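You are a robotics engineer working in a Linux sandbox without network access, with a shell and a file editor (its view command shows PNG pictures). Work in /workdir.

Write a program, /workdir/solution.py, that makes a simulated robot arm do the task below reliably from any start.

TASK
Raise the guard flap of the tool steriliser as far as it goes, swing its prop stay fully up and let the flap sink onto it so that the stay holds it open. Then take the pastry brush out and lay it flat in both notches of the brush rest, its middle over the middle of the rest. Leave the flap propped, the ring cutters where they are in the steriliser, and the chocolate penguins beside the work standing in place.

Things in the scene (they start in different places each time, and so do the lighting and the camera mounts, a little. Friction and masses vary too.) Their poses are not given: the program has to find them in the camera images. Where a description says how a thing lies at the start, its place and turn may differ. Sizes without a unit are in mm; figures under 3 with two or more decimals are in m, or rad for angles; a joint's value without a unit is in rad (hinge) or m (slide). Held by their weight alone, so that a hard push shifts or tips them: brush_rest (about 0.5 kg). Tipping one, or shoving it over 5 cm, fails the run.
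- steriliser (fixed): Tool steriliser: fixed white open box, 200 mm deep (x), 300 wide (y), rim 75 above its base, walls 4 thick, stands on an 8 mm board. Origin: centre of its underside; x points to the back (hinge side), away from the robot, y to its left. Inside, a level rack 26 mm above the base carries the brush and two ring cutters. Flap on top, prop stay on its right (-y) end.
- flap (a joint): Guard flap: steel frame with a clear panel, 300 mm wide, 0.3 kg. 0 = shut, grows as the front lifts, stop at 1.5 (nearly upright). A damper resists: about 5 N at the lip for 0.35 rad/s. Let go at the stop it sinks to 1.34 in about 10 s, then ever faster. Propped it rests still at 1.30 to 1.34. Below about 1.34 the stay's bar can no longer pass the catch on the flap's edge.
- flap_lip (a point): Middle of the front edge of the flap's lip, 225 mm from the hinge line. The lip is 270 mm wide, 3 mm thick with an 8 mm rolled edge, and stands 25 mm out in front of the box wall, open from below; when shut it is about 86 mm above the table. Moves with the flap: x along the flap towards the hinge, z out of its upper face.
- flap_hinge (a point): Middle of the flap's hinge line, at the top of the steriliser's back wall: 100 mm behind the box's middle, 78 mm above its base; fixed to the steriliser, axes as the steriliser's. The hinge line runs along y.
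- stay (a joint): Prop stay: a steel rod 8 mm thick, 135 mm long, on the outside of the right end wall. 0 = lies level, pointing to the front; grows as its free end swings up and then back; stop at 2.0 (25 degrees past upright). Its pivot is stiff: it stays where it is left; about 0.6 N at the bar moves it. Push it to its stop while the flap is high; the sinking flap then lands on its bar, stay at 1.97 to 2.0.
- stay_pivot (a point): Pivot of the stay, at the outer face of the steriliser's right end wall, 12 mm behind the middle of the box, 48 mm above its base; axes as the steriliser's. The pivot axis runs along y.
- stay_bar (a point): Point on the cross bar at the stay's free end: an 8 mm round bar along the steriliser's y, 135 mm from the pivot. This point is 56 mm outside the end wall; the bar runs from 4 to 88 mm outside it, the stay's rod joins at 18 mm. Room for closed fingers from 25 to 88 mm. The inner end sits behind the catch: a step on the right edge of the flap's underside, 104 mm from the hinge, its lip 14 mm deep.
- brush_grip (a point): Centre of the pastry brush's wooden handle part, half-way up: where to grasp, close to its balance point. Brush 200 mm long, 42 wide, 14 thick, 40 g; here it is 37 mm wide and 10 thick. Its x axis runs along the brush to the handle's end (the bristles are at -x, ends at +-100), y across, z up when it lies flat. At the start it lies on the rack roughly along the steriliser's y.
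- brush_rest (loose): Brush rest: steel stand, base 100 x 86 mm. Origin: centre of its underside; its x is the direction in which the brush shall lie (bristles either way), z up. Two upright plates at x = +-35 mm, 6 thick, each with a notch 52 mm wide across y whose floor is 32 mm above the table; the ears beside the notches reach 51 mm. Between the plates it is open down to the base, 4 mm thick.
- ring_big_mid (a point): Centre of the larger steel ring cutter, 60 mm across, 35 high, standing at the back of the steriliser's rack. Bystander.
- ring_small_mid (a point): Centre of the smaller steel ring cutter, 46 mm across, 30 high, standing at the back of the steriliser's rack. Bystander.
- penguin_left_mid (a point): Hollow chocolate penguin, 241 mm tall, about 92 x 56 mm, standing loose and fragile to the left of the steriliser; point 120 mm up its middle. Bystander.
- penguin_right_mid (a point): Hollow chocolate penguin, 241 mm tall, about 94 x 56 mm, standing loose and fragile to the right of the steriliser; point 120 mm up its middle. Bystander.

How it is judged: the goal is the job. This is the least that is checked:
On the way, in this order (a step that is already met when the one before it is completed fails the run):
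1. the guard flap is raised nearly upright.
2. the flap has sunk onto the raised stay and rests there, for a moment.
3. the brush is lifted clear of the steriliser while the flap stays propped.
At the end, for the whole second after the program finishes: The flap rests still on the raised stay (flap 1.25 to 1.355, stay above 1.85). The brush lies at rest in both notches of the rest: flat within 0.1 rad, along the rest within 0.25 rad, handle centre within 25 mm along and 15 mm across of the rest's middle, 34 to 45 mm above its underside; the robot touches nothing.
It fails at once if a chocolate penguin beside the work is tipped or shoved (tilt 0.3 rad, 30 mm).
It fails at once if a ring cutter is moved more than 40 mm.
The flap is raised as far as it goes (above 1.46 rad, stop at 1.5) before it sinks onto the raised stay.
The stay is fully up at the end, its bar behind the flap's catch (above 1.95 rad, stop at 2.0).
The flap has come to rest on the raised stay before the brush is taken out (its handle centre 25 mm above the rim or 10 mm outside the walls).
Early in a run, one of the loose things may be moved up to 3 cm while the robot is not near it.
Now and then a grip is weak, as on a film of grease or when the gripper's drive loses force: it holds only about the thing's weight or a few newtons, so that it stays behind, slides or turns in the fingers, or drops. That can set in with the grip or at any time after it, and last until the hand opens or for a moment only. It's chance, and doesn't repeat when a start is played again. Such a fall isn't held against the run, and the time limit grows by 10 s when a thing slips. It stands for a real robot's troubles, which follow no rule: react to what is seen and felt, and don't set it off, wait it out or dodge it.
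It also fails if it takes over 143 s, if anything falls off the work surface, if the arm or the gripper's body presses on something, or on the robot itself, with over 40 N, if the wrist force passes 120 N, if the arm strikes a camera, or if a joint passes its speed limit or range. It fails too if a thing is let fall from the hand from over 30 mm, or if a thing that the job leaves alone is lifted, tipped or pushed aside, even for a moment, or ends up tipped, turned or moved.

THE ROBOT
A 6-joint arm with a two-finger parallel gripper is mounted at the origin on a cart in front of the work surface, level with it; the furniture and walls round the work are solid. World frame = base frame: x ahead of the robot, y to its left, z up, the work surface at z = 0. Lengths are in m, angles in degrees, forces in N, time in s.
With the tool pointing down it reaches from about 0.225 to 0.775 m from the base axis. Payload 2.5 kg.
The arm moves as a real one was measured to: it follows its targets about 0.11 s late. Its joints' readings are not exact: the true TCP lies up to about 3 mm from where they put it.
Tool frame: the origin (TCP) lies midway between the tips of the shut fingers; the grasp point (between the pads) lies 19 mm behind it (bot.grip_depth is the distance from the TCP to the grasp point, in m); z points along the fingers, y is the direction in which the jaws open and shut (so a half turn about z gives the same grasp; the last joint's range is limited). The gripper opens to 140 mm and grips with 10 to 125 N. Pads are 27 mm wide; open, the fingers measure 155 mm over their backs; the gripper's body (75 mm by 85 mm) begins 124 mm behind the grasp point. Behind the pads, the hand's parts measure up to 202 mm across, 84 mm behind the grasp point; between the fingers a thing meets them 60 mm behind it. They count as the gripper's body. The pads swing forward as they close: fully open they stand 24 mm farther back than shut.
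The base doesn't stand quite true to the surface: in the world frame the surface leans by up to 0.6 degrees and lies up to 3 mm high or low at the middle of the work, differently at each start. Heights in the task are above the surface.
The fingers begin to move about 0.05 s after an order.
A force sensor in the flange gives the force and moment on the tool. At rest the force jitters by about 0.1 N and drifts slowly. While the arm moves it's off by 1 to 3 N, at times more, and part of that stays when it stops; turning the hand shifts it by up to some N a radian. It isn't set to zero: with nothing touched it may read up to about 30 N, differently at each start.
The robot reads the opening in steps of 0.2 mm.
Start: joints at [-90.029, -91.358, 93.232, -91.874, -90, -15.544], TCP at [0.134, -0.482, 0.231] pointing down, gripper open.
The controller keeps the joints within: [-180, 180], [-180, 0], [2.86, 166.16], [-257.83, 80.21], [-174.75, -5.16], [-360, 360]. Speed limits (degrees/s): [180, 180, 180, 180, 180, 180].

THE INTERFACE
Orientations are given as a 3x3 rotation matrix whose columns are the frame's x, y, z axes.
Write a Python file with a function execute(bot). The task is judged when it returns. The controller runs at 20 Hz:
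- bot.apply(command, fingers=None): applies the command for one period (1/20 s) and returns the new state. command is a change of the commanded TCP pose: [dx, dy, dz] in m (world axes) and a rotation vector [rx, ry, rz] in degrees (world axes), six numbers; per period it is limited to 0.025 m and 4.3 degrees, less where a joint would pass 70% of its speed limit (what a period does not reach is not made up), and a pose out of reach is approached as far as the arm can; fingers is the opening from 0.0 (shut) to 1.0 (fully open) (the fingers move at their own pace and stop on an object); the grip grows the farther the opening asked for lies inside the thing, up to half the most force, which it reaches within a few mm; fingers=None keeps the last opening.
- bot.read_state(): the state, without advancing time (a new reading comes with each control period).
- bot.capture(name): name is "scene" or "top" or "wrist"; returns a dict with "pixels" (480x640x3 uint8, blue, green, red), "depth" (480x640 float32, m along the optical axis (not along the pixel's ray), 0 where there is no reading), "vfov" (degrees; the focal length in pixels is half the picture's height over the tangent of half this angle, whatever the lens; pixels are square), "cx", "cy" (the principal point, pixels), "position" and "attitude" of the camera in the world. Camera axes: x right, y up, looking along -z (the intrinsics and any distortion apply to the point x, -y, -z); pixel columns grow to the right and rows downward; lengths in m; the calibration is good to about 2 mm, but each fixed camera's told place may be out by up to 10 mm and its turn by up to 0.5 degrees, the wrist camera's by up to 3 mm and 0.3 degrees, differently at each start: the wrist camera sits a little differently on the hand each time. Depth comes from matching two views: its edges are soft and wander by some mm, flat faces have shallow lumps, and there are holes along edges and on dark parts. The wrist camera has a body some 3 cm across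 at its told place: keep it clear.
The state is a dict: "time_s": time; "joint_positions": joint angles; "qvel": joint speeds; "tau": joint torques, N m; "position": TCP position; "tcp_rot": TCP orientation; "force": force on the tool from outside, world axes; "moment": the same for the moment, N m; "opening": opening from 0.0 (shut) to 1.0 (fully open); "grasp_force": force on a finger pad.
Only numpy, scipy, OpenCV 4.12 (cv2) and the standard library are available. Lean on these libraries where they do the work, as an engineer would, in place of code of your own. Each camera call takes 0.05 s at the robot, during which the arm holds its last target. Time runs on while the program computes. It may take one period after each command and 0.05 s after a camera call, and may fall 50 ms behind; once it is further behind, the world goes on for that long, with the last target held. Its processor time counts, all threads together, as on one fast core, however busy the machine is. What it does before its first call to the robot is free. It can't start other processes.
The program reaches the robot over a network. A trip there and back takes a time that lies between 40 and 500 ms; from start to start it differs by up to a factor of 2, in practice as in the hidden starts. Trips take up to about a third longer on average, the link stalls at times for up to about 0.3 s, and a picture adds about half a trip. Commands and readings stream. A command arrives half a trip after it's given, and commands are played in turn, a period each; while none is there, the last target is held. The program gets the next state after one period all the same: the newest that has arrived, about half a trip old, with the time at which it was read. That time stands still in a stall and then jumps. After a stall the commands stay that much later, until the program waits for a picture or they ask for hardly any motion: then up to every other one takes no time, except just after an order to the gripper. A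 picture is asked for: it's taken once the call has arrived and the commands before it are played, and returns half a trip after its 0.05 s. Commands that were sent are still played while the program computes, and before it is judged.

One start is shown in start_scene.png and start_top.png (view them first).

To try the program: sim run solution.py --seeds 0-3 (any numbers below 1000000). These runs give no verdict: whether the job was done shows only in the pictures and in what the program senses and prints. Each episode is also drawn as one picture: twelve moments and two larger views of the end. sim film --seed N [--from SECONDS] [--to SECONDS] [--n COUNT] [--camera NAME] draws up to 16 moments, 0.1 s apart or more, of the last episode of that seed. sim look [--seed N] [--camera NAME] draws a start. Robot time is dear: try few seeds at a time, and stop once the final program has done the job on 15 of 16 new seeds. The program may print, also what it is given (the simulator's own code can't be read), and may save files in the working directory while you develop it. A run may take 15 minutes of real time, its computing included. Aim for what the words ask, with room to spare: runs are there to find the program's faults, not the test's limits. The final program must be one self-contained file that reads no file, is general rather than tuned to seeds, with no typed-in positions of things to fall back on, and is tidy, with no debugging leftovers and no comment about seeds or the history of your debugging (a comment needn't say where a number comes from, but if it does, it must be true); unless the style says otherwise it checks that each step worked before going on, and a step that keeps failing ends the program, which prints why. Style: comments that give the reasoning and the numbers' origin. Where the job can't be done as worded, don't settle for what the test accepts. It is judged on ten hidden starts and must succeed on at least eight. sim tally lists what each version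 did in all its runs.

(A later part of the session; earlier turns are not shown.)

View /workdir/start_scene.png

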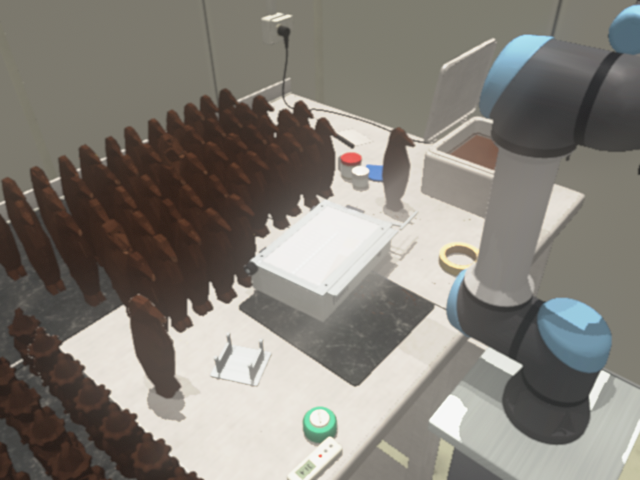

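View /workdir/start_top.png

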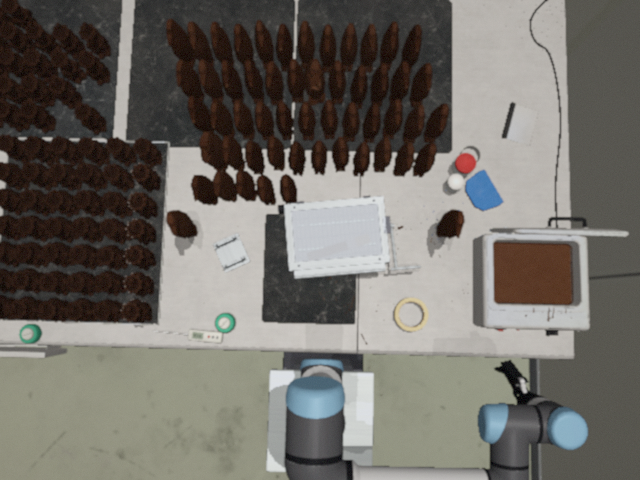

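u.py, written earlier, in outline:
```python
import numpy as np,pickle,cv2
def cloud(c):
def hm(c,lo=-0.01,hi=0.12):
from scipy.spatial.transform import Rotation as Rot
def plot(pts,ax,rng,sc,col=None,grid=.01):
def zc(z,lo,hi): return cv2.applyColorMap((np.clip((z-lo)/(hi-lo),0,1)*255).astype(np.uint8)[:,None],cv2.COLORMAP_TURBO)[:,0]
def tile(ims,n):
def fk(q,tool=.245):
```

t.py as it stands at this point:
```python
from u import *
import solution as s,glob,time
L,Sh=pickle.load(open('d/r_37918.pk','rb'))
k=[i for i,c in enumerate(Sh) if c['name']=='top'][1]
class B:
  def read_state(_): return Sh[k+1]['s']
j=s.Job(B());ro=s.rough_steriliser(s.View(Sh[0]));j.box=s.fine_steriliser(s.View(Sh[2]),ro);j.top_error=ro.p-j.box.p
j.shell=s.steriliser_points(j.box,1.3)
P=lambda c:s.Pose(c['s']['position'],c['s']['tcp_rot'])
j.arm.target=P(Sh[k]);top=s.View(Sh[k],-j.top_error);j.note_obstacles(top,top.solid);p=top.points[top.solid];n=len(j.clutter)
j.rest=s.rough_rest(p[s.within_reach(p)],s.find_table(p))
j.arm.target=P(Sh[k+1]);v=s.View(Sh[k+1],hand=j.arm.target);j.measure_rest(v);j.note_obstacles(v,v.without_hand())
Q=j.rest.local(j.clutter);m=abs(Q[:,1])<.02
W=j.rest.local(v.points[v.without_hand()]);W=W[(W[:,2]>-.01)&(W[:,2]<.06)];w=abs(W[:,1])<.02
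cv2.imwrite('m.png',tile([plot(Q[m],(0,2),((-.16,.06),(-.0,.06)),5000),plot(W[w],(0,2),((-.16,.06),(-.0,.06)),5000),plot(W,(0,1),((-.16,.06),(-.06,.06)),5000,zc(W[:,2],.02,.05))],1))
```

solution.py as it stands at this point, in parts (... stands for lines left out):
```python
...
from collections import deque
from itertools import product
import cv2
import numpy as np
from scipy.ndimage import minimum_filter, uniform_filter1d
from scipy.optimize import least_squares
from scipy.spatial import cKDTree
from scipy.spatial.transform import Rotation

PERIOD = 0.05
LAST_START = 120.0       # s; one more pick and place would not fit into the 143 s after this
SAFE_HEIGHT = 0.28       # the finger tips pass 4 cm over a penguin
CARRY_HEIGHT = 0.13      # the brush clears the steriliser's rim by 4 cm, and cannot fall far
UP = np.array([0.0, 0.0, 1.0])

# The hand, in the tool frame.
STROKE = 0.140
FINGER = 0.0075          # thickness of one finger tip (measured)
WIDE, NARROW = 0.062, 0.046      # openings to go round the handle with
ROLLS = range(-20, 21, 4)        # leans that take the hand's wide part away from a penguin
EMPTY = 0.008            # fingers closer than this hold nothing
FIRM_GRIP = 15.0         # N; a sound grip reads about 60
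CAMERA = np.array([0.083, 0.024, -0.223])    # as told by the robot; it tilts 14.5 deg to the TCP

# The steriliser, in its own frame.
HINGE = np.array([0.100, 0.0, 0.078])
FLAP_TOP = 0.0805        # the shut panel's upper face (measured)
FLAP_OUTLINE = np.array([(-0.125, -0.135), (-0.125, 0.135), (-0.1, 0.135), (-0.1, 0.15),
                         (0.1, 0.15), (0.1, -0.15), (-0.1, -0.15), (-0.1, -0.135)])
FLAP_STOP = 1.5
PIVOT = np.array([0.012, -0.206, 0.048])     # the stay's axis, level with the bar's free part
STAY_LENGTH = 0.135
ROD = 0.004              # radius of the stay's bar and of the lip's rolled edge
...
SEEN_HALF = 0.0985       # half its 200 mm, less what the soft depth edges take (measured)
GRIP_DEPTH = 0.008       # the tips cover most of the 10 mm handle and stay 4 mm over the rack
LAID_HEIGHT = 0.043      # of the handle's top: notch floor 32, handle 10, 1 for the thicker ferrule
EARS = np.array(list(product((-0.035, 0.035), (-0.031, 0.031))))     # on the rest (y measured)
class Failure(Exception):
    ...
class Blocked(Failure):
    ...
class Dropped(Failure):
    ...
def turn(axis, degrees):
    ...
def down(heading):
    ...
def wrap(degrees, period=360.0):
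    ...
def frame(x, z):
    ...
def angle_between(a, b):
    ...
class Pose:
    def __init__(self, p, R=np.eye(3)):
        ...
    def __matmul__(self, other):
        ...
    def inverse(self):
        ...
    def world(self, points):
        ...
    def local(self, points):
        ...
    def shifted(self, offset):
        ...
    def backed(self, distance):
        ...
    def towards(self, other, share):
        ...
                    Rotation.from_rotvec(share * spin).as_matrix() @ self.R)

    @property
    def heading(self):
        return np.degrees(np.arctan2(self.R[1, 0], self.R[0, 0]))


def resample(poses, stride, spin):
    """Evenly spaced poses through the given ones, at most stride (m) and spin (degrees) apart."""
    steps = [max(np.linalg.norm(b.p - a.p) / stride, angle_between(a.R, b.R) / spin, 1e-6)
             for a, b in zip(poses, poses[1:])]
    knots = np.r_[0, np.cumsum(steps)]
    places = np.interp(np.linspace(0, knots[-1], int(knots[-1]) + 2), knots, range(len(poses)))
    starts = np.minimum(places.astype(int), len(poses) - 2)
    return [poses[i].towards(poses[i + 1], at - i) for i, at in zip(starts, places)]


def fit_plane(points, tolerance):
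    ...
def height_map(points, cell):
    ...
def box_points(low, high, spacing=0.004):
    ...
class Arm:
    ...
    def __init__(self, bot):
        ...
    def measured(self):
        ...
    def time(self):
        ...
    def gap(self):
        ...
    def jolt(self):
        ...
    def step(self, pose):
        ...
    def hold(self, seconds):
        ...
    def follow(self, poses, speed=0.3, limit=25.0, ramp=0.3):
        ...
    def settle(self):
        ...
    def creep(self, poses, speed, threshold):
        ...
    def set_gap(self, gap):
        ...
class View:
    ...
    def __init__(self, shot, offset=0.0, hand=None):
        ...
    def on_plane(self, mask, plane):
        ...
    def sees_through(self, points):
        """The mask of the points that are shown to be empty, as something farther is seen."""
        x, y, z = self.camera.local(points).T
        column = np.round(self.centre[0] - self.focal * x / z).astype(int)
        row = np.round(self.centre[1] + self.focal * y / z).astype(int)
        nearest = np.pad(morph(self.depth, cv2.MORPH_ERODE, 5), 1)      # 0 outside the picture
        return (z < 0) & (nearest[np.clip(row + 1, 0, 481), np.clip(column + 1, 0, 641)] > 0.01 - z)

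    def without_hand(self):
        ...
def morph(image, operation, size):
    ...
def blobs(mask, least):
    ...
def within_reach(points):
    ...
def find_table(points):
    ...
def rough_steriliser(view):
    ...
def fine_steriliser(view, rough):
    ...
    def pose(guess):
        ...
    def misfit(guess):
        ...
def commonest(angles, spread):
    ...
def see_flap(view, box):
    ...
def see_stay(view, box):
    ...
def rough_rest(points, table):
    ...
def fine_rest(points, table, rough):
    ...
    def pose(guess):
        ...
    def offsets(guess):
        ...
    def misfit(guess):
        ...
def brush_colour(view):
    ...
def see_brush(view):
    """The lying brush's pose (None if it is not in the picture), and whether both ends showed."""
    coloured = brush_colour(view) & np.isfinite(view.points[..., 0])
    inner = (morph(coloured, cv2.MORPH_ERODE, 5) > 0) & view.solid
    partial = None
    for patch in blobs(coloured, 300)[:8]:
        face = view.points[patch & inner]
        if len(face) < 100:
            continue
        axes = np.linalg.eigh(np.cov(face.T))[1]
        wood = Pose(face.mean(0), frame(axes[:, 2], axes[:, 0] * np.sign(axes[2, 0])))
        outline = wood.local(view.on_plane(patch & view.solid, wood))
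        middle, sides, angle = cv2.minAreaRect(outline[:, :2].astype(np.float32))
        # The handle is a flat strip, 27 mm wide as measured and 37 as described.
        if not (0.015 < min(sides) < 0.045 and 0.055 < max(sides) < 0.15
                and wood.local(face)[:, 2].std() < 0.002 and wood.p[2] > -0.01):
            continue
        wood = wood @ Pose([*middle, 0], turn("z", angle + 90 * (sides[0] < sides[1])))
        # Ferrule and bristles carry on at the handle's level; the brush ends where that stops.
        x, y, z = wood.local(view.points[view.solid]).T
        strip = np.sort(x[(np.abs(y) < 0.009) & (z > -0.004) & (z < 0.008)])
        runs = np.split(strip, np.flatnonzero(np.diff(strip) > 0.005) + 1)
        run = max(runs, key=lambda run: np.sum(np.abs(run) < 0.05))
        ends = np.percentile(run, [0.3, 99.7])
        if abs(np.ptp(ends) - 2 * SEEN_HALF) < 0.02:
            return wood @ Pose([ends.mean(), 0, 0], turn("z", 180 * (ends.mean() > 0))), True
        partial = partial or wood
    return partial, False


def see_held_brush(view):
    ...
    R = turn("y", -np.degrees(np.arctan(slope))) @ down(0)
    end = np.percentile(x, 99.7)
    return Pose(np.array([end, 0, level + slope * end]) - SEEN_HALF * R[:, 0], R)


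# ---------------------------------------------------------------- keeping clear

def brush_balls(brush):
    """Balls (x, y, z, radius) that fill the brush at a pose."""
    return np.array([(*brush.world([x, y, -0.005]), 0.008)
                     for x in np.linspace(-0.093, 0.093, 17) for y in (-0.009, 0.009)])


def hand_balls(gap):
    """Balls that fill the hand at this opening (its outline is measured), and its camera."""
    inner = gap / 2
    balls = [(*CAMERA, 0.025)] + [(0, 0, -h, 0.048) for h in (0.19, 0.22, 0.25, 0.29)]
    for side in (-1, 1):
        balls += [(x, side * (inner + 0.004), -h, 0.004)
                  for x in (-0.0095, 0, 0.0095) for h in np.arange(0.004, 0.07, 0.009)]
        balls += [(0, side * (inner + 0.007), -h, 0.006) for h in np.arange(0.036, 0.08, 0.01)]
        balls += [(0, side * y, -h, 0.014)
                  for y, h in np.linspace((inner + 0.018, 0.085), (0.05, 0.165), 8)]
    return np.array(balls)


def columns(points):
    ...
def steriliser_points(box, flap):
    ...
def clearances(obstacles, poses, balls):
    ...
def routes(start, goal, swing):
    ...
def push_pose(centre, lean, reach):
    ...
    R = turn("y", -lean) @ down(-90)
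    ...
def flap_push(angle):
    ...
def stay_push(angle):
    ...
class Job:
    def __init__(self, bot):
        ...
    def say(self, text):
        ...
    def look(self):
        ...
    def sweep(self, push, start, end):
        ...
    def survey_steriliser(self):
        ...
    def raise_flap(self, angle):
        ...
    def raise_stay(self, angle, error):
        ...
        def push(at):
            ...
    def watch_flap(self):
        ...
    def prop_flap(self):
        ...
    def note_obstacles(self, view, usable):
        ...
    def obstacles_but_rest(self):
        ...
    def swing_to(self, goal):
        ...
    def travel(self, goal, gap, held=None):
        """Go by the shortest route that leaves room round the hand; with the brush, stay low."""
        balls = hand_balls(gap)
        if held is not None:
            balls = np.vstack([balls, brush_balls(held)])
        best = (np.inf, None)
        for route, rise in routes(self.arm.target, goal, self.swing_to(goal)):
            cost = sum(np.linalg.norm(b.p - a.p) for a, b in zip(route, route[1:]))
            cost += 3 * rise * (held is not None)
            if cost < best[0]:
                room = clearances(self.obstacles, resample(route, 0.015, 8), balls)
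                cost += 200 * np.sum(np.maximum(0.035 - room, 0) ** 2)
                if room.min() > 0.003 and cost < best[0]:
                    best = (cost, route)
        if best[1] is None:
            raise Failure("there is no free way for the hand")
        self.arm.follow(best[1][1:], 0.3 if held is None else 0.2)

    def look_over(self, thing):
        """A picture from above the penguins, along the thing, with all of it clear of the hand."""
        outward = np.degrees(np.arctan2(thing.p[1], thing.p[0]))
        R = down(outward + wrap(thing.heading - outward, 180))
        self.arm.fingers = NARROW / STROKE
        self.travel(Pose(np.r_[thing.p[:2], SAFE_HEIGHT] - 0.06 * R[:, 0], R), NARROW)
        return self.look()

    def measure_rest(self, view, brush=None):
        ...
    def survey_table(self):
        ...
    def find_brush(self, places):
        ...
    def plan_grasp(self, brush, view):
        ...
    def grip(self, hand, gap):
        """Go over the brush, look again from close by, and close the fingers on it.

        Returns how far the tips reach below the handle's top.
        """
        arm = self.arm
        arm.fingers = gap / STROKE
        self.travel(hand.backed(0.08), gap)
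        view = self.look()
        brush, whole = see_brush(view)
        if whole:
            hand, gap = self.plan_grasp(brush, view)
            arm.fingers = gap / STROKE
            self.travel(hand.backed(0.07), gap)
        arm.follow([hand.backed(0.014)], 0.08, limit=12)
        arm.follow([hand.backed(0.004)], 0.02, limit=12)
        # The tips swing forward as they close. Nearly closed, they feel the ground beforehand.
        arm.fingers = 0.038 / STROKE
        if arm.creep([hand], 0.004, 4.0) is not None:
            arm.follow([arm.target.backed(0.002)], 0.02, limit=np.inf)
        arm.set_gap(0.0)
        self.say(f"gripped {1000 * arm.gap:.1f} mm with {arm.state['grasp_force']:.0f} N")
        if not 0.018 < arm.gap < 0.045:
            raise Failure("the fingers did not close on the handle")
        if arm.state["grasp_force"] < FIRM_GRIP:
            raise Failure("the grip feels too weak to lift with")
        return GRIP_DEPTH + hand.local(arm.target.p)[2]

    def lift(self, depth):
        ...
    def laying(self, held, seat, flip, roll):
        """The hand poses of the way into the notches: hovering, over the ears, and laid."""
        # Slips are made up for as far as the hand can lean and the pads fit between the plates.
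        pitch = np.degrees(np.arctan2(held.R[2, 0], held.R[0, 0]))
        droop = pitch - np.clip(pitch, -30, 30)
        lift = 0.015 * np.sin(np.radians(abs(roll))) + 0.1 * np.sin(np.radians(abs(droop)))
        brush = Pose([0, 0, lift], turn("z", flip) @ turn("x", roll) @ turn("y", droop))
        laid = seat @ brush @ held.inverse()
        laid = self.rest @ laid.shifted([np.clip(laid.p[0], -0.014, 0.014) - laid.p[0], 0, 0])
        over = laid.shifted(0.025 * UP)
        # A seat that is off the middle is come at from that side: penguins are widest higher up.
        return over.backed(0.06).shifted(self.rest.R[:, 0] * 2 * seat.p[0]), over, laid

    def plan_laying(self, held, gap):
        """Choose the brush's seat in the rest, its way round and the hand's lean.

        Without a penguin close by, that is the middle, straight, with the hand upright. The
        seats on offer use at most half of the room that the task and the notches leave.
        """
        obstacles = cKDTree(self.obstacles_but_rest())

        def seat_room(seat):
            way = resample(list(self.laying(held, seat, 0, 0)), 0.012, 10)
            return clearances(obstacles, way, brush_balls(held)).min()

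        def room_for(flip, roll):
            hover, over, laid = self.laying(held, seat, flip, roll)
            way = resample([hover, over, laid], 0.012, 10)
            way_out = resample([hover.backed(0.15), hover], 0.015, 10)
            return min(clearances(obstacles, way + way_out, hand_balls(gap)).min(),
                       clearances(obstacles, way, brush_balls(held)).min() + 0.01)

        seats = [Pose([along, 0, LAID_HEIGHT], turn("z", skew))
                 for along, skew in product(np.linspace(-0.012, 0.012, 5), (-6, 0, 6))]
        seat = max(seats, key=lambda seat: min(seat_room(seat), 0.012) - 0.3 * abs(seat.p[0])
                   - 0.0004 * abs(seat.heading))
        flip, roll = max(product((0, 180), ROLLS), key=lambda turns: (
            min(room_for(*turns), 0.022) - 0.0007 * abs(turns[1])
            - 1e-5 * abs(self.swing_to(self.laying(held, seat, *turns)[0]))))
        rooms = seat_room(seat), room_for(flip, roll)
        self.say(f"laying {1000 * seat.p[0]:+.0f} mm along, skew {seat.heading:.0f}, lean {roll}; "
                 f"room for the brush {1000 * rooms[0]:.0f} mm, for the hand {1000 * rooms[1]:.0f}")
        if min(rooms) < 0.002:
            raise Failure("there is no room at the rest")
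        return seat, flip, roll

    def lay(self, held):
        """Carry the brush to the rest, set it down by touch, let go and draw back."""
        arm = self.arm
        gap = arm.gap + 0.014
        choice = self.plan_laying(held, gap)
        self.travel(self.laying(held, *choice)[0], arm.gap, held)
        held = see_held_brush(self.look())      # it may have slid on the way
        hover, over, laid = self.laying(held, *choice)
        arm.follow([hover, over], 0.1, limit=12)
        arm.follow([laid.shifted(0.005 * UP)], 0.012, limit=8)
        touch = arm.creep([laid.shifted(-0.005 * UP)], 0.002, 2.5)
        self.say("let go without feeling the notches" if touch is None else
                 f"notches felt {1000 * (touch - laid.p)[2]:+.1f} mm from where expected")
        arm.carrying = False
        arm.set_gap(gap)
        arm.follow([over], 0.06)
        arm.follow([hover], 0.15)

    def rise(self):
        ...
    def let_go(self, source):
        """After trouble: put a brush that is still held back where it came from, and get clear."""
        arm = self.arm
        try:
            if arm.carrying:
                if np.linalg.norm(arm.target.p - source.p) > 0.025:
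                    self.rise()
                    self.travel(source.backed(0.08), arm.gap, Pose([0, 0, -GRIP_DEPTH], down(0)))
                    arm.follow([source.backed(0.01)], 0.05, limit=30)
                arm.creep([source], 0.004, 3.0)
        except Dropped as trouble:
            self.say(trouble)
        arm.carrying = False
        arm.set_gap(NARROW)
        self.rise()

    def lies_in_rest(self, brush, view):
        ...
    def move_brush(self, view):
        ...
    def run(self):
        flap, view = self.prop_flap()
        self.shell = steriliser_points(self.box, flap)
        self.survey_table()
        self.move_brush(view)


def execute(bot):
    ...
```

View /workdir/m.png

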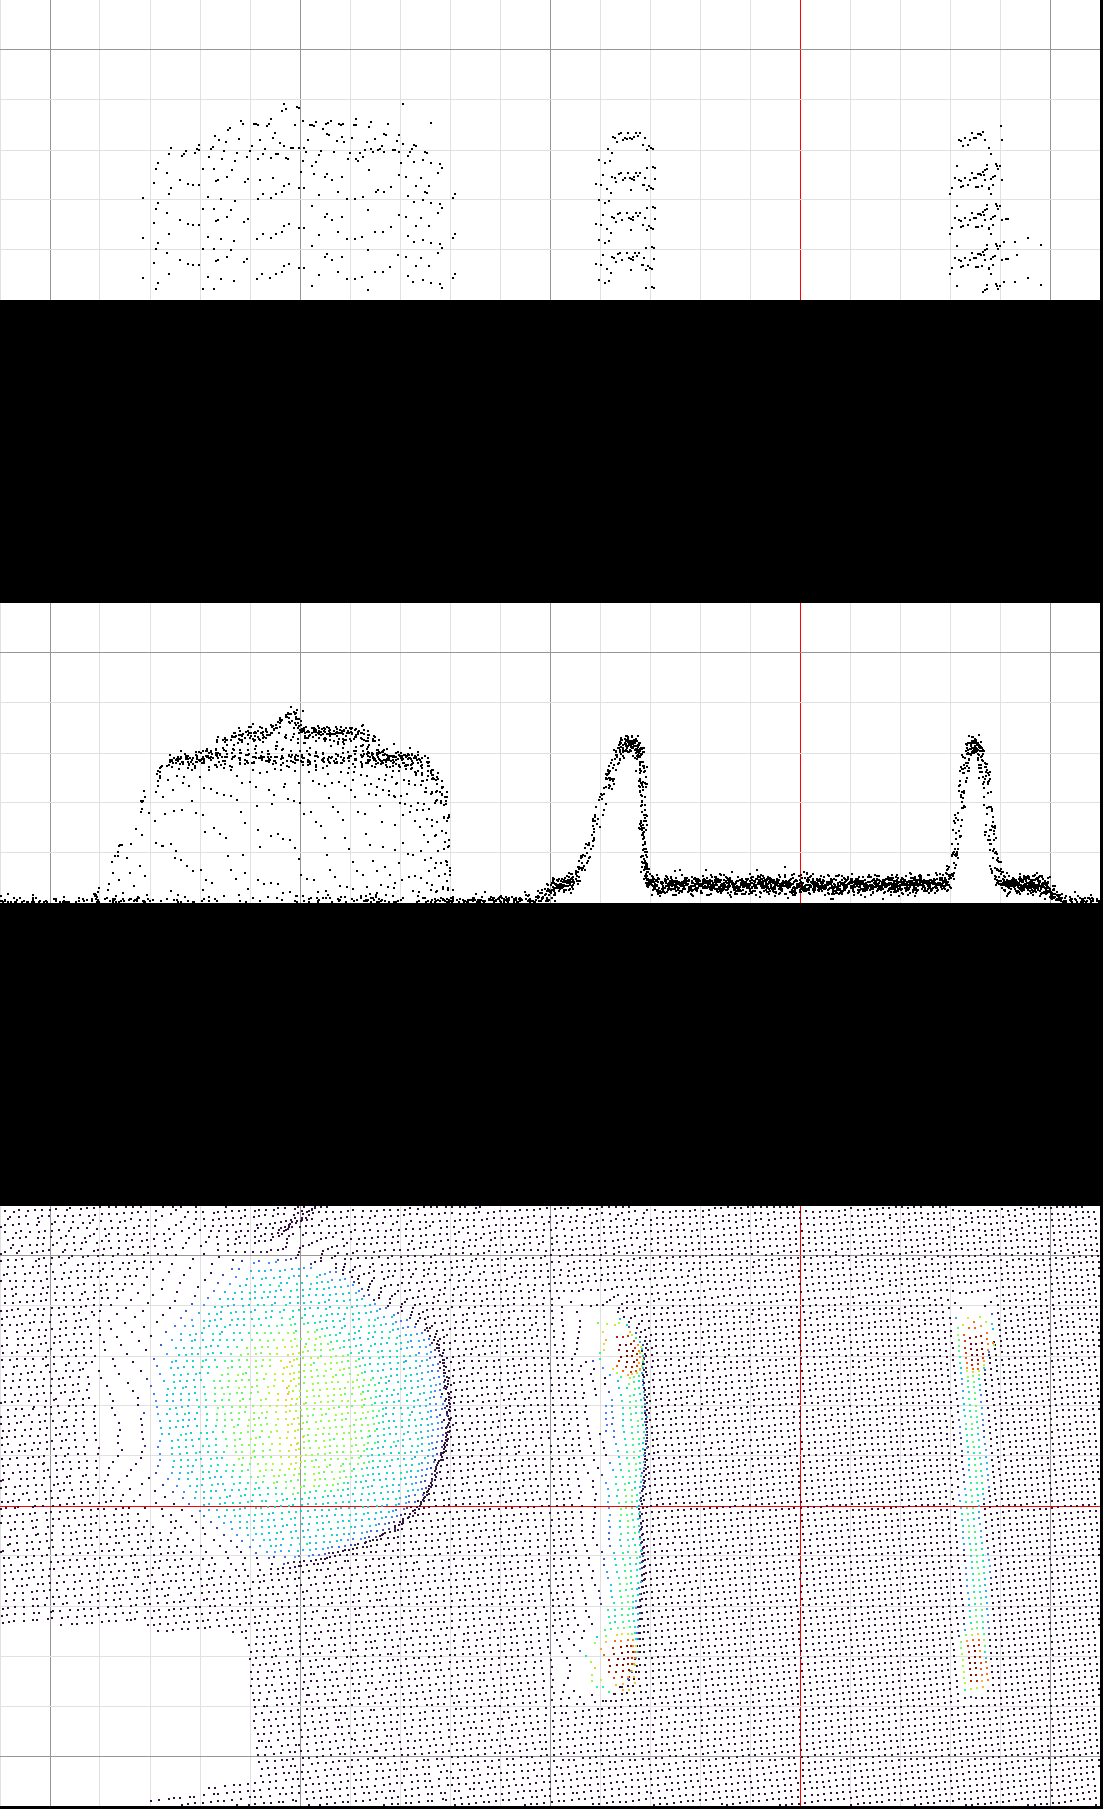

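```bash
cd /workdir; cat > ed.py <<'E'
s=open('solution.py').read()
def rep(a,b,n=1):
    global s
    assert s.count(a)==n,a
    s=s.replace(a,b)
def between(a,b,new):
    global s
    i=s.index(a);j=s.index(b,i)
    s=s[:i]+new+s[j:]
between("def brush_balls","def hand_balls",'''def brush_balls(brush):
    """Balls (x, y, z, radius) that fill the brush; on its ferrule it lies with the bristles up."""
    return np.array([(*brush.world([x, y, -0.005 - 0.025 * x]), 0.005)
                     for x in np.linspace(-0.095, 0.095, 25) for y in (-0.01, 0, 0.01)])


''')
rep("""        return (z < 0) & (nearest[np.clip(row + 1, 0, 481), np.clip(column + 1, 0, 641)] > 0.01 - z)
""","""        nearest = nearest[np.clip(row + 1, 0, 481), np.clip(column + 1, 0, 641)]
        return (z < 0) & (nearest > -1.01 * z)
""")
between("    def plan_laying","    def lay(",'''    def plan_laying(self, held, gap):
        """Choose the brush's seat in the rest, its way round and the hand's lean.

        With nothing close by, that is the middle, straight, with the hand upright. The seats
        on offer use at most half of the room that the task and the notches leave.
        """
        points = self.obstacles_but_rest()
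        everything = cKDTree(points)
        tall = cKDTree(points[self.rest.local(points)[:, 2] > LAID_HEIGHT])
        brush, hand = brush_balls(held), hand_balls(gap)

        def room(obstacles, balls, *choice):
            hover, over, laid = self.laying(held, *choice)
            way = [hover.backed(0.15)] * (balls is hand) + [hover, over, laid]
            return clearances(obstacles, resample(way, 0.012, 10), balls).min()

        def brush_merit(seat, flip, roll):
            # The first 3 mm of room are worth leaving the middle for; more hardly is.
            free = room(everything, brush, seat, flip, roll)
            return (min(free, 0.012) + 4 * min(free, 0.003)
                    - 0.3 * abs(seat.p[0]) - 0.0004 * abs(seat.heading))

        def merit(seat, flip, roll):
            swing = self.swing_to(self.laying(held, seat, flip, roll)[0])
            return (brush_merit(seat, flip, roll) - 0.0007 * abs(roll) - 1e-5 * abs(swing)
                    + min(room(everything, hand, seat, flip, roll), 0.022))

        seats = [Pose([along, 0, LAID_HEIGHT], turn("z", skew))
                 for along, skew in product(np.linspace(-0.012, 0.012, 5), (-6, 0, 6))]
        seat = max(product(seats, (0, 180), [0]), key=lambda choice: brush_merit(*choice))[0]
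        choice = max(product([seat], (0, 180), ROLLS), key=lambda choice: merit(*choice))
        # A low thing under the brush's end cannot be knocked over: the brush comes down by touch.
        rooms = room(tall, brush, *choice), room(everything, hand, *choice)
        self.say(f"laying {1000 * seat.p[0]:+.0f} mm along, skew {seat.heading:.0f}, lean "
                 f"{choice[2]}; room: brush {1000 * rooms[0]:.0f} mm, hand {1000 * rooms[1]:.0f}")
        if min(rooms) < 0.002:
            raise Failure("there is no room at the rest")
        return choice

''')
open('solution.py','w').write(s)
E
python3 ed.py; awk 'length>100{print FILENAME":"FNR}' solution.py
cat > t.py <<'E'
from u import *
import solution as s,glob,time
for f in glob.glob('d/r_*'):
 try: L,Sh=pickle.load(open(f,'rb'))
 except Exception: continue
 k=[i for i,c in enumerate(Sh) if c['name']=='top'][1]
 class B:
  def read_state(_): return Sh[k+1]['s']
 j=s.Job(B());ro=s.rough_steriliser(s.View(Sh[0]));j.box=s.fine_steriliser(s.View(Sh[2]),ro);j.top_error=ro.p-j.box.p
 j.shell=s.steriliser_points(j.box,1.3)
 P=lambda c:s.Pose(c['s']['position'],c['s']['tcp_rot'])
 j.arm.target=P(Sh[k]);top=s.View(Sh[k],-j.top_error);j.note_obstacles(top,top.solid);p=top.points[top.solid];n=len(j.clutter)
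 j.rest=s.rough_rest(p[s.within_reach(p)],s.find_table(p))
 j.arm.target=P(Sh[k+1]);v=s.View(Sh[k+1],hand=j.arm.target);j.measure_rest(v);j.note_obstacles(v,v.without_hand())
 h=s.Pose([0,0,-.008],s.down(0))
 t=time.time();c=j.plan_laying(h,.038);print(f,c[1],time.time()-t,s.clearances(s.cKDTree(j.obstacles_but_rest()),j.laying(h,*c),s.brush_balls(h)))
E
python3 t.py; sim run solution.py --seeds 102
```

```text
 42.3 s  laying +0 mm along, skew 0, lean 0; room: brush 40 mm, hand 40
d/r_35745.pk 0 0.3108682632446289 [0.04   0.04   0.0294]
 33.6 s  laying +0 mm along, skew 0, lean 0; room: brush 40 mm, hand 40
d/r_38276.pk 0 0.47285938262939453 [0.04 0.04 0.04]
 44.7 s  laying -6 mm along, skew 0, lean 0; room: brush 9 mm, hand 36
d/r_35328.pk 180 0.6272823810577393 [0.0123 0.0113 0.0115]
 44.4 s  laying +0 mm along, skew 0, lean -16; room: brush 33 mm, hand 24
d/r_35114.pk 0 0.4704573154449463 [0.04   0.0328 0.0371]
 32.8 s  laying +12 mm along, skew 6, lean 0; room: brush 40 mm, hand 40
d/r_37918.pk 0 0.47791385650634766 [0.04   0.0252 0.004 ]
 42.0 s  laying +0 mm along, skew 0, lean -8; room: brush 39 mm, hand 25
d/r_38383.pk 0 0.9816708564758301 [0.04   0.0383 0.04  ]
 35.5 s  laying +0 mm along, skew 0, lean 0; room: brush 40 mm, hand 40
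d/r_35663.pk 0 0.9701189994812012 [0.04 0.04 0.04]
seed 102: ran (61.36 s, 1.52 s of it while the program computed)
  peaks (forces smoothed over 0.04 s; joint_speed as a share of its limit): {'wrist_N': 21.91, 'joint_speed': 0.55}
  printed:
     15.2 s  flap at its stop, felt -1.5 mm from where it was expected
     21.0 s  stay at its stop, felt -1.8 mm from where it was expected
     28.2 s  flap rests at 1.327, stay at 1.986
     32.0 s  rest at [ 0.373  0.364 -0.002], heading 48
     41.9 s  gripped 24.4 mm with 63 N
     44.2 s  laying +6 mm along, skew 6, lean 0; room: brush 40 mm, hand 40
     55.4 s  notches felt -0.6 mm from where expected
     59.2 s  brush lies +6 mm along, -0 across, top at 42, skew +5.3 deg, tilt 1.2 deg
     59.2 s  done: the flap is propped and the brush lies in its rest
seed 102 drawn, picture: /workdir/pics/film_27_102.png
1 run
```

```bash
cd /workdir; sim run solution.py --seeds 200-207 | grep -v drawn
```

```text
seed 200: ran (75.51 s, 1.27 s of it while the program computed)
  peaks (forces smoothed over 0.04 s; joint_speed as a share of its limit): {'wrist_N': 28.78, 'joint_speed': 0.5}
  printed:
     16.4 s  flap at its stop, felt -1.5 mm from where it was expected
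     22.4 s  stay at its stop, felt -2.1 mm from where it was expected
     38.2 s  flap rests at 1.301, stay at 1.965
     43.1 s  rest at [0.506 0.413 0.003], heading 32
     53.5 s  gripped 23.9 mm with 63 N
     55.9 s  laying +0 mm along, skew 0, lean 0; room: brush 40 mm, hand 40
     69.0 s  notches felt -1.7 mm from where expected
     73.1 s  brush lies +1 mm along, -0 across, top at 42, skew +0.3 deg, tilt 1.4 deg
     73.1 s  done: the flap is propped and the brush lies in its rest
seed 201: ran (70.52 s, 1.17 s of it while the program computed)
  peaks (forces smoothed over 0.04 s; joint_speed as a share of its limit): {'wrist_N': 19.81, 'joint_speed': 0.52}
  printed:
     15.0 s  flap at its stop, felt -1.3 mm from where it was expected
     21.0 s  stay at its stop, felt -0.7 mm from where it was expected
     39.3 s  flap rests at 1.298, stay at 1.964
     42.6 s  rest at [0.418 0.276 0.001], heading 26
     51.7 s  gripped 23.9 mm with 63 N
     53.9 s  laying +0 mm along, skew 0, lean 0; room: brush 40 mm, hand 40
     64.9 s  notches felt -1.6 mm from where expected
     68.5 s  brush lies +1 mm along, -1 across, top at 42, skew +0.3 deg, tilt 0.9 deg
     68.5 s  done: the flap is propped and the brush lies in its rest
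seed 202: ran (61.96 s, 0.8 s of it while the program computed)
  peaks (forces smoothed over 0.04 s; joint_speed as a share of its limit): {'wrist_N': 20.75, 'joint_speed': 0.53}
  printed:
     15.2 s  flap at its stop, felt -1.3 mm from where it was expected
     20.9 s  stay at its stop, felt -2.3 mm from where it was expected
     28.0 s  flap rests at 1.326, stay at 1.983
     31.5 s  rest at [ 0.426  0.309 -0.001], heading 22
     40.9 s  gripped 27.1 mm with 16 N
     43.2 s  laying +0 mm along, skew 0, lean 0; room: brush 40 mm, hand 34
     56.1 s  let go without feeling the notches
     59.9 s  brush lies +1 mm along, +0 across, top at 42, skew +0.5 deg, tilt 1.0 deg
     59.9 s  done: the flap is propped and the brush lies in its rest
seed 203: ran (65.37 s, 1.05 s of it while the program computed)
  peaks (forces smoothed over 0.04 s; joint_speed as a share of its limit): {'wrist_N': 24.55, 'joint_speed': 0.56}
  printed:
     16.4 s  flap at its stop, felt -0.1 mm from where it was expected
     22.3 s  stay at its stop, felt -1.7 mm from where it was expected
     30.2 s  flap rests at 1.328, stay at 1.992
     34.5 s  rest at [ 0.49   0.396 -0.002], heading 43
     45.0 s  gripped 24.1 mm with 63 N
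     47.3 s  laying +0 mm along, skew 0, lean 0; room: brush 40 mm, hand 25
     59.1 s  notches felt -0.4 mm from where expected
     63.0 s  brush lies +2 mm along, -1 across, top at 42, skew -0.7 deg, tilt 1.3 deg
     63.0 s  done: the flap is propped and the brush lies in its rest
seed 204: ran (60.58 s, 1.34 s of it while the program computed)
  peaks (forces smoothed over 0.04 s; joint_speed as a share of its limit): {'wrist_N': 20.8, 'joint_speed': 0.53}
  printed:
     15.6 s  flap at its stop, felt -1.0 mm from where it was expected
     21.1 s  stay at its stop, felt -1.9 mm from where it was expected
     28.4 s  flap rests at 1.332, stay at 1.999
     32.1 s  rest at [0.42  0.332 0.003], heading 46
     41.8 s  gripped 24.1 mm with 63 N
     44.1 s  laying +0 mm along, skew 0, lean 0; room: brush 40 mm, hand 40
     54.8 s  notches felt +0.2 mm from where expected
     58.5 s  brush lies +1 mm along, -0 across, top at 43, skew -0.4 deg, tilt 0.7 deg
     58.5 s  done: the flap is propped and the brush lies in its rest
seed 205: ran (107.09 s, 1.82 s of it while the program computed)
  peaks (forces smoothed over 0.04 s; joint_speed as a share of its limit): {'wrist_N': 27.62, 'joint_speed': 0.56}
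  printed:
     16.1 s  flap at its stop, felt -1.2 mm from where it was expected
     22.7 s  stay at its stop, felt -0.6 mm from where it was expected
     37.5 s  flap rests at 1.299, stay at 1.961
     41.9 s  rest at [0.375 0.406 0.006], heading 24
     52.2 s  gripped 23.7 mm with 62 N
     54.6 s  the brush is slipping in the fingers
     73.4 s  gripped 27.9 mm with 3 N
     73.4 s  the grip feels too weak to lift with
     85.7 s  gripped 23.7 mm with 62 N
     88.0 s  laying +0 mm along, skew 0, lean 0; room: brush 40 mm, hand 40
    100.8 s  notches felt -2.4 mm from where expected
    104.8 s  brush lies +0 mm along, -2 across, top at 42, skew +0.7 deg, tilt 1.3 deg
    104.8 s  done: the flap is propped and the brush lies in its rest
seed 206: ran (138.38 s, 2.59 s of it while the program computed)
  peaks (forces smoothed over 0.04 s; joint_speed as a share of its limit): {'wrist_N': 21.03, 'joint_speed': 0.52}
  printed:
     15.2 s  flap at its stop, felt -1.2 mm from where it was expected
     20.5 s  stay at its stop, felt -1.9 mm from where it was expected
     37.8 s  flap rests at 1.302, stay at 1.966
     41.6 s  rest at [ 0.572  0.327 -0.003], heading 37
     50.8 s  gripped 24.1 mm with 63 N
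     53.1 s  laying -12 mm along, skew 6, lean 0; room: brush -0 mm, hand 23
     53.1 s  there is no room at the rest
     77.1 s  gripped 24.1 mm with 63 N
     79.3 s  laying -12 mm along, skew 6, lean 0; room: brush -0 mm, hand 23
     79.3 s  there is no room at the rest
    103.2 s  gripped 24.1 mm with 63 N
    105.5 s  laying -12 mm along, skew 6, lean 0; room: brush -0 mm, hand 23
    105.5 s  there is no room at the rest
    129.8 s  gripped 27.9 mm with 3 N
    129.8 s  the grip feels too weak to lift with
    136.4 s  giving up: the brush could not be laid in the rest
seed 207: ran (73.11 s, 1.25 s of it while the program computed)
  peaks (forces smoothed over 0.04 s; joint_speed as a share of its limit): {'wrist_N': 27.05, 'joint_speed': 0.52}
  printed:
     16.3 s  flap at its stop, felt -0.4 mm from where it was expected
     22.7 s  stay at its stop, felt -1.2 mm from where it was expected
     39.5 s  flap rests at 1.301, stay at 1.965
     43.5 s  rest at [0.492 0.293 0.004], heading 28
     53.3 s  gripped 23.9 mm with 63 N
     55.6 s  laying +0 mm along, skew 0, lean 0; room: brush 24 mm, hand 40
     66.9 s  notches felt -0.4 mm from where expected
     70.9 s  brush lies +3 mm along, -0 across, top at 43, skew -0.3 deg, tilt 0.9 deg
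     70.9 s  done: the flap is propped and the brush lies in its rest
8 run
```

```bash
cd /workdir; (cat solution.py; cat <<'E'

def mb(self, view):
    R = down(self.rest.heading); R = Rotation.from_rotvec(R[:,1]*np.radians(35)).as_matrix() @ R
    print(R)
    self.travel(Pose(self.rest.world([-.10,0,.18]), R), NARROW); self.look(); self.bot.capture('scene')
Job.move_brush = mb
E
cat wrap.txt) > dev.py; sim run dev.py --seeds 206 | tee o.txt; f=$(grep -o 'd/r_[0-9]*.pk' o.txt)
cat > t.py <<E
from u import *
import solution as s,glob,time
L,Sh=pickle.load(open('$f','rb'))
k=[i for i,c in enumerate(Sh) if c['name']=='top'][1]
class B:
  def read_state(_): return Sh[k+1]['s']
j=s.Job(B());ro=s.rough_steriliser(s.View(Sh[0]));j.box=s.fine_steriliser(s.View(Sh[2]),ro);j.top_error=ro.p-j.box.p
j.shell=s.steriliser_points(j.box,1.3)
P=lambda c:s.Pose(c['s']['position'],c['s']['tcp_rot'])
j.arm.target=P(Sh[k]);top=s.View(Sh[k],-j.top_error);j.note_obstacles(top,top.solid);p=top.points[top.solid];n=len(j.clutter)
j.rest=s.rough_rest(p[s.within_reach(p)],s.find_table(p))
j.arm.target=P(Sh[k+1]);v=s.View(Sh[k+1],hand=j.arm.target);j.measure_rest(v);j.note_obstacles(v,v.without_hand())
ims=[]
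def show():
  Q=j.rest.local(j.clutter);m=abs(Q[:,1])<.02;z=(Q[:,2]>.028)&(Q[:,2]<.05);z2=(Q[:,2]>.05)&(Q[:,2]<.14)
  ims.extend([plot(Q[m],(0,2),((0,.16),(-.0,.16)),3500),plot(Q[z],(0,1),((0,.16),(-.08,.08)),3500),plot(Q[z2],(0,1),((0,.16),(-.08,.08)),3500)])
show()
j.arm.target=P(Sh[k+2]);v=s.View(Sh[k+2],hand=j.arm.target);j.note_obstacles(v,v.without_hand());show()
ims+=[Sh[k+1]['pixels'],Sh[k+2]['pixels'],Sh[k+3]['pixels']]
cv2.imwrite('m.png',tile(ims,3))
try: j.plan_laying(s.Pose([0,0,-.008],s.down(0)),.038)
except Exception as e: print(e)
E
python3 t.py
```

View /workdir/m.png

```text
seed 206: ran (47.08 s, 0.38 s of it while the program computed)
  peaks (forces smoothed over 0.04 s; joint_speed as a share of its limit): {'wrist_N': 21.02, 'joint_speed': 0.52}
  printed:
     15.3 s  flap at its stop, felt -1.3 mm from where it was expected
     20.6 s  stay at its stop, felt -1.9 mm from where it was expected
     38.0 s  flap rests at 1.300, stay at 1.965
     41.9 s  rest at [ 0.571  0.326 -0.003], heading 37
    [[ 0.6573  0.5967  0.4603]
     [ 0.4888 -0.8025  0.3423]
     [ 0.5736  0.     -0.8192]]
     44.5 s  done: the flap is propped and the brush lies in its rest
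    d/r_34841.pk
seed 206 drawn, picture: /workdir/pics/film_36_206.png
1 run
 42.4 s  laying -12 mm along, skew 6, lean 0; room: brush 4 mm, hand 23
```

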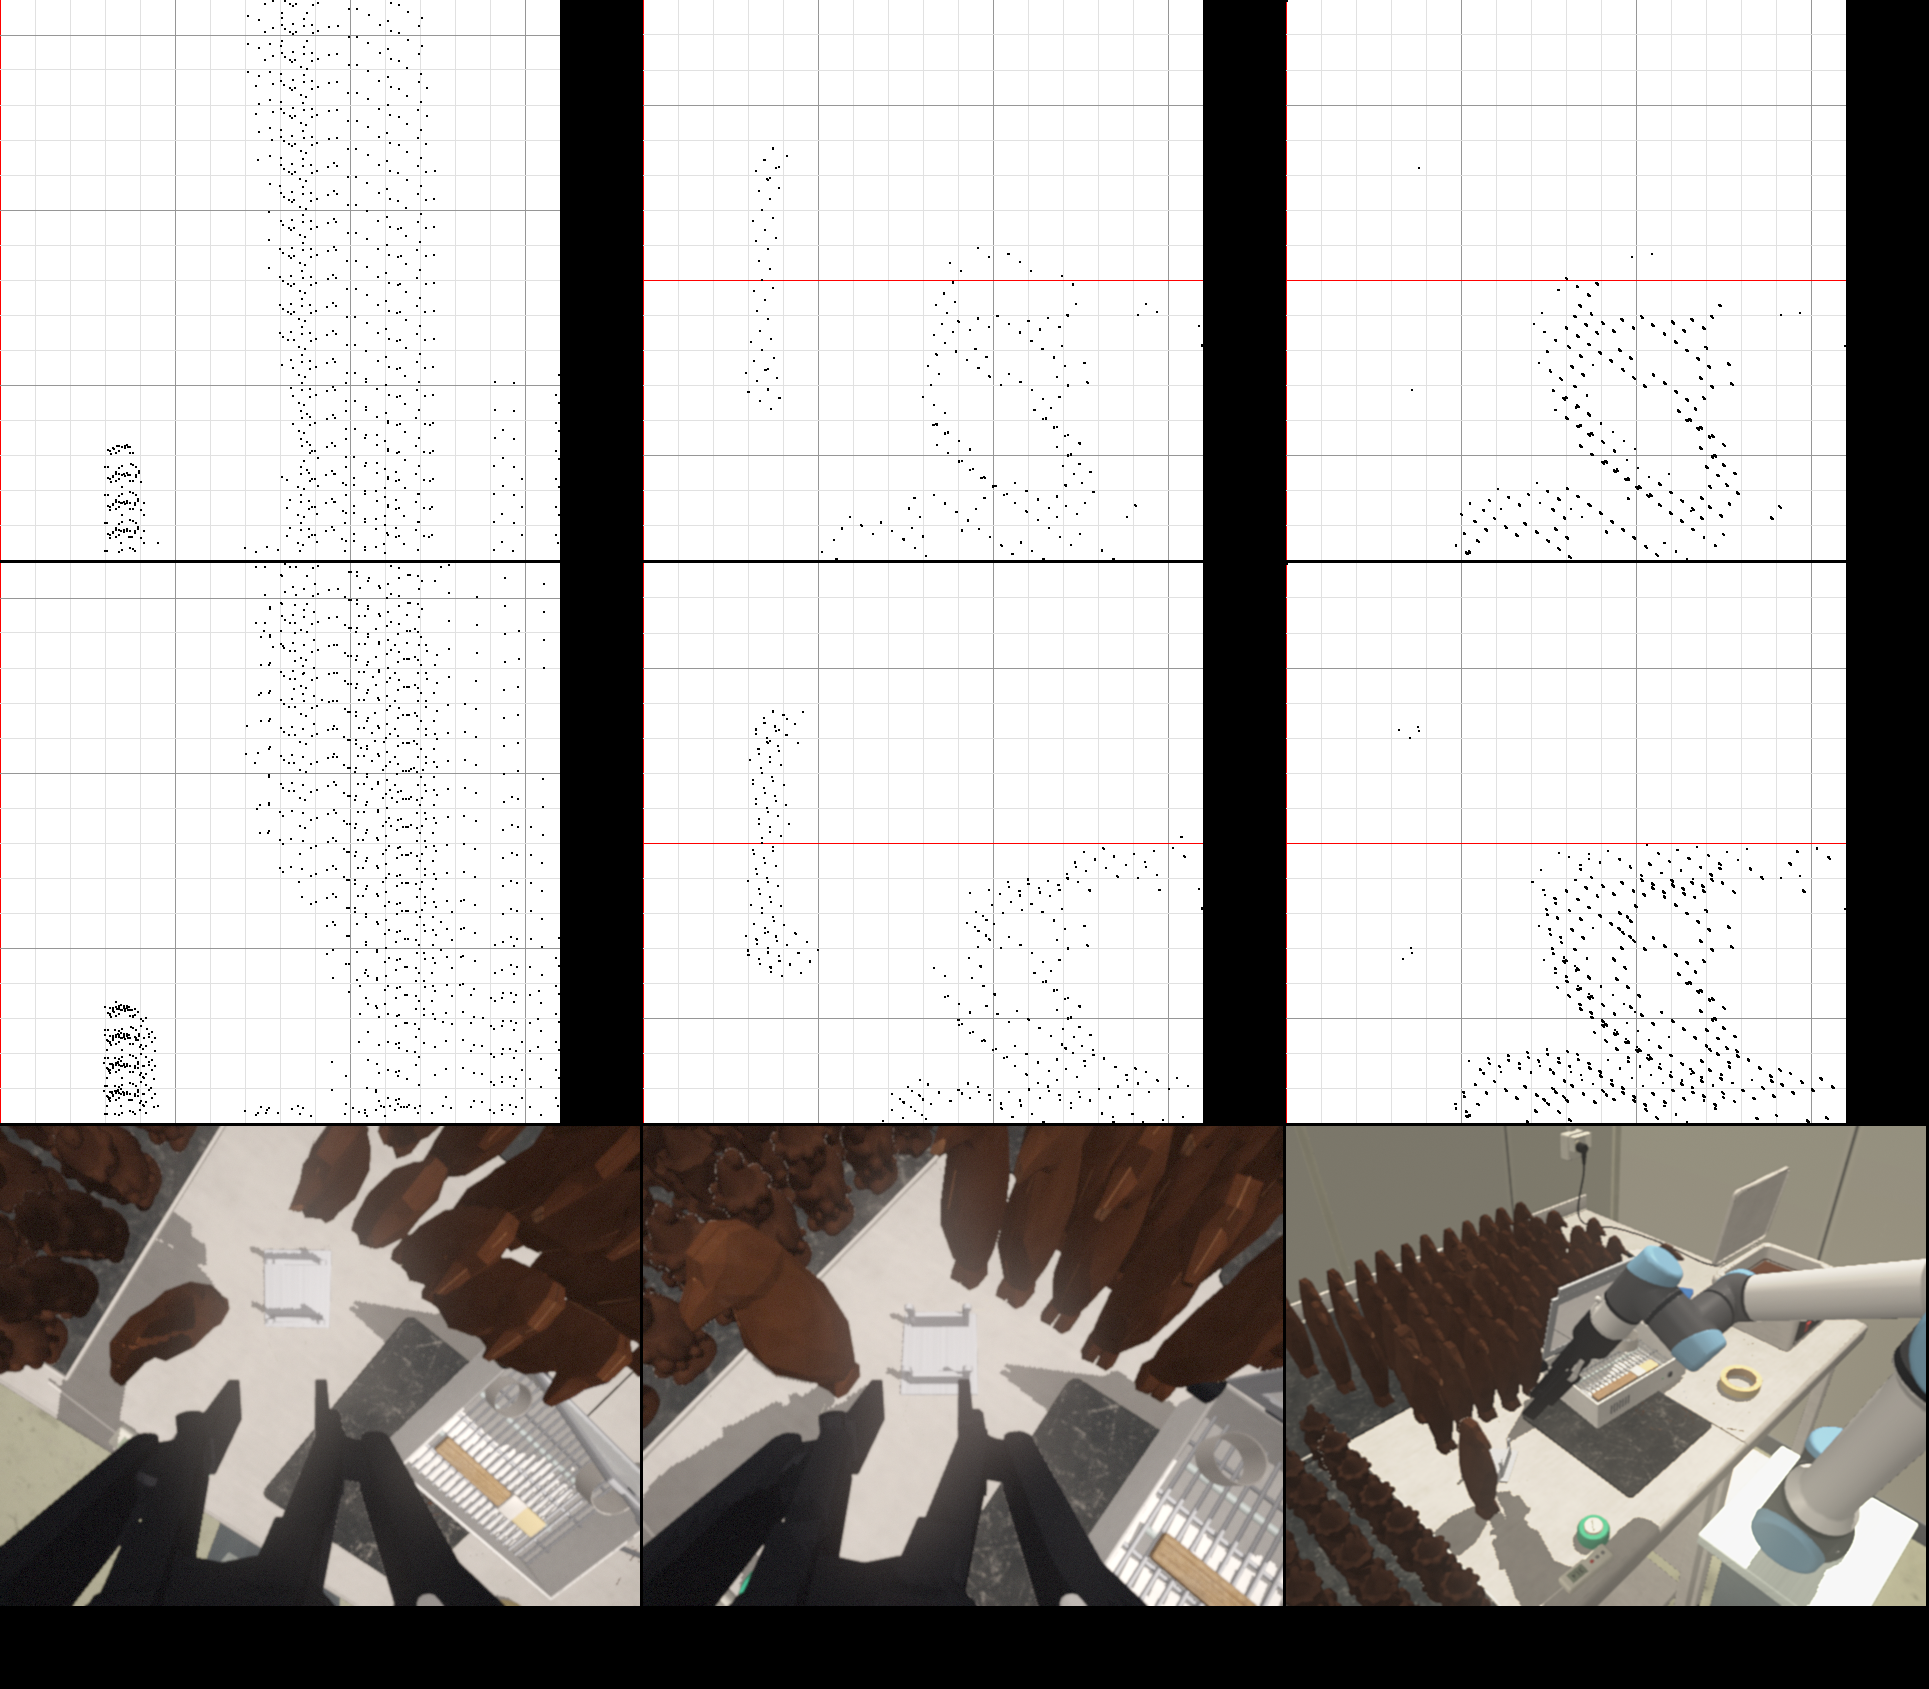

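```bash
cd /workdir; cat > ed.py <<'E'
s=open('solution.py').read()
def rep(a,b,n=1):
    global s
    assert s.count(a)==n,a
    s=s.replace(a,b)
def between(a,b,new):
    global s
    i=s.index(a);j=s.index(b,i)
    s=s[:i]+new+s[j:]
rep('"""The hand poses of the way into the notches: hovering, over the ears, and laid."""',
    '"""The hand poses of the way into the notches: hovering, over the ears, at them, laid."""')
between("        over = laid.shifted(0.025 * UP)","    def plan_laying",'''        # A seat that is off the middle is come at from that side: penguins are widest higher up.
        aside = self.rest.R[:, 0] * seat.p[0]
        over = laid.shifted(0.03 * UP + 1.5 * aside)
        mouth = laid.shifted(0.02 * UP + 0.2 * aside)
        return over.backed(0.055).shifted(aside), over, mouth, laid

''')
rep("""        With nothing close by, that is the middle, straight, with the hand upright. The seats
        on offer use at most half of the room that the task and the notches leave.
""","""        With nothing close by, that is the middle, straight, with the hand upright. The seats on
        offer reach 12 of the task's 25 mm and 9 of its 14 degrees, and stay 4 mm off the ears.
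        Returns the choice, and the room that it leaves.
""")
rep("""            hover, over, laid = self.laying(held, *choice)
            way = [hover.backed(0.15)] * (balls is hand) + [hover, over, laid]
""","""            way = list(self.laying(held, *choice))
            if balls is hand:       # it also has to get out again
                way.insert(0, way[0].backed(0.15))
""")
rep("(-6, 0, 6))]","(-9, -5, 0, 5, 9))]")
between("        rooms = room(tall","    def lay(",'''        return choice, min(room(tall, brush, *choice), room(everything, hand, *choice))

    def check_room(self):
        """Before the brush is touched, make sure that it can be laid."""
        gap = NARROW - 0.006
        if self.plan_laying(AS_GRIPPED, gap)[1] > 0.015:
            return
        # From above, all that lies under a penguin's belly counts as solid; so look at a slant.
        R = turn("z", outward_heading(self.rest)) @ turn("y", -35) @ down(0)
        self.travel(Pose(self.rest.p + 0.18 * UP - 0.1 * frame(R[:, 0], UP)[:, 0], R), NARROW)
        view = self.look()
        self.note_obstacles(view, view.without_hand())
        if self.plan_laying(AS_GRIPPED, gap)[1] < LEAST_ROOM:
            raise Failure("the rest stands too close to other things")

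''')
rep("""        choice = self.plan_laying(held, gap)
""","""        choice, room = self.plan_laying(held, gap)
        seat, _, roll = choice
        self.say(f"laying {1000 * seat.p[0]:+.0f} mm along, skew {seat.heading:.0f}, "
                 f"lean {roll}, with {1000 * room:.0f} mm of room")
        if room < LEAST_ROOM:
            raise Failure("there is no room at the rest for the brush as it is held")
""")
rep("""        hover, over, laid = self.laying(held, *choice)
        arm.follow([hover, over], 0.1, limit=12)
        arm.follow([laid.shifted(0.005 * UP)], 0.012, limit=8)
""","""        hover, over, mouth, laid = self.laying(held, *choice)
        arm.follow([hover, over], 0.1, limit=12)
        arm.follow([mouth, laid.shifted(0.005 * UP)], 0.013, limit=8)
""")
rep("arm.follow([over], 0.06)","arm.follow([mouth, over], 0.06)")
rep("Pose([0, 0, -GRIP_DEPTH], down(0)))","AS_GRIPPED)")
rep("""        outward = np.degrees(np.arctan2(thing.p[1], thing.p[0]))
        R = down(outward + wrap(thing.heading - outward, 180))
""","""        R = down(outward_heading(thing))
""")
rep("def resample(",'''AS_GRIPPED = Pose([0, 0, -GRIP_DEPTH], down(0))      # the brush in the hand, if nothing slips


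def outward_heading(thing):
    """Of the two headings along a thing, the one that points away from the robot."""
    outward = np.degrees(np.arctan2(thing.p[1], thing.p[0]))
    return outward + wrap(thing.heading - outward, 180)


def resample(''')
rep("UP = np.array","LEAST_ROOM = 0.002       # the obstacle model errs on the solid side, so little more is asked\nUP = np.array")
rep("room.min() > 0.003","room.min() > LEAST_ROOM")
rep("        self.survey_table()\n","        self.survey_table()\n        self.check_room()\n")
rep("gap = NARROW - 0.006\n","gap = NEARLY_CLOSED\n")
rep("0.038 / STROKE","NEARLY_CLOSED / STROKE")
rep("ROLLS = range","NEARLY_CLOSED = 0.038    # 5 mm either side of the handle, which measures 28\nROLLS = range")
rep("""        gap = NEARLY_CLOSED
        if self.plan_laying(AS_GRIPPED, gap)""","""        if self.plan_laying(AS_GRIPPED, NEARLY_CLOSED)""")
rep("(AS_GRIPPED, gap)","(AS_GRIPPED, NEARLY_CLOSED)")
rep("27 mm wide as measured","28 mm wide as measured")
open('solution.py','w').write(s)
E
python3 ed.py; awk 'length>100{print FILENAME":"FNR}' solution.py
sed -i 's/^try: j.plan.*/c,r=j.plan_laying(s.AS_GRIPPED,.038);print(c[0].p,c[0].heading,c[1:],r)/; /^except Exception/d' t.py; python3 t.py;  sim run solution.py --seeds 206
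```

```text
[-0.012  0.     0.043] 5.0 (180, 0) 0.009565489581511235
seed 206: ran (77.63 s, 3.03 s of it while the program computed)
  peaks (forces smoothed over 0.04 s; joint_speed as a share of its limit): {'wrist_N': 21.03, 'joint_speed': 0.52}
  printed:
     15.2 s  flap at its stop, felt -1.2 mm from where it was expected
     20.5 s  stay at its stop, felt -1.9 mm from where it was expected
     37.8 s  flap rests at 1.302, stay at 1.966
     41.7 s  rest at [ 0.572  0.327 -0.003], heading 37
     54.4 s  gripped 24.1 mm with 63 N
     56.6 s  laying -12 mm along, skew 5, lean 0, with 10 mm of room
     68.8 s  notches felt +0.2 mm from where expected
     75.6 s  brush lies -11 mm along, +0 across, top at 42, skew +5.1 deg, tilt 0.9 deg
     75.6 s  done: the flap is propped and the brush lies in its rest
seed 206 drawn, picture: /workdir/pics/film_37_206.png
1 run
```

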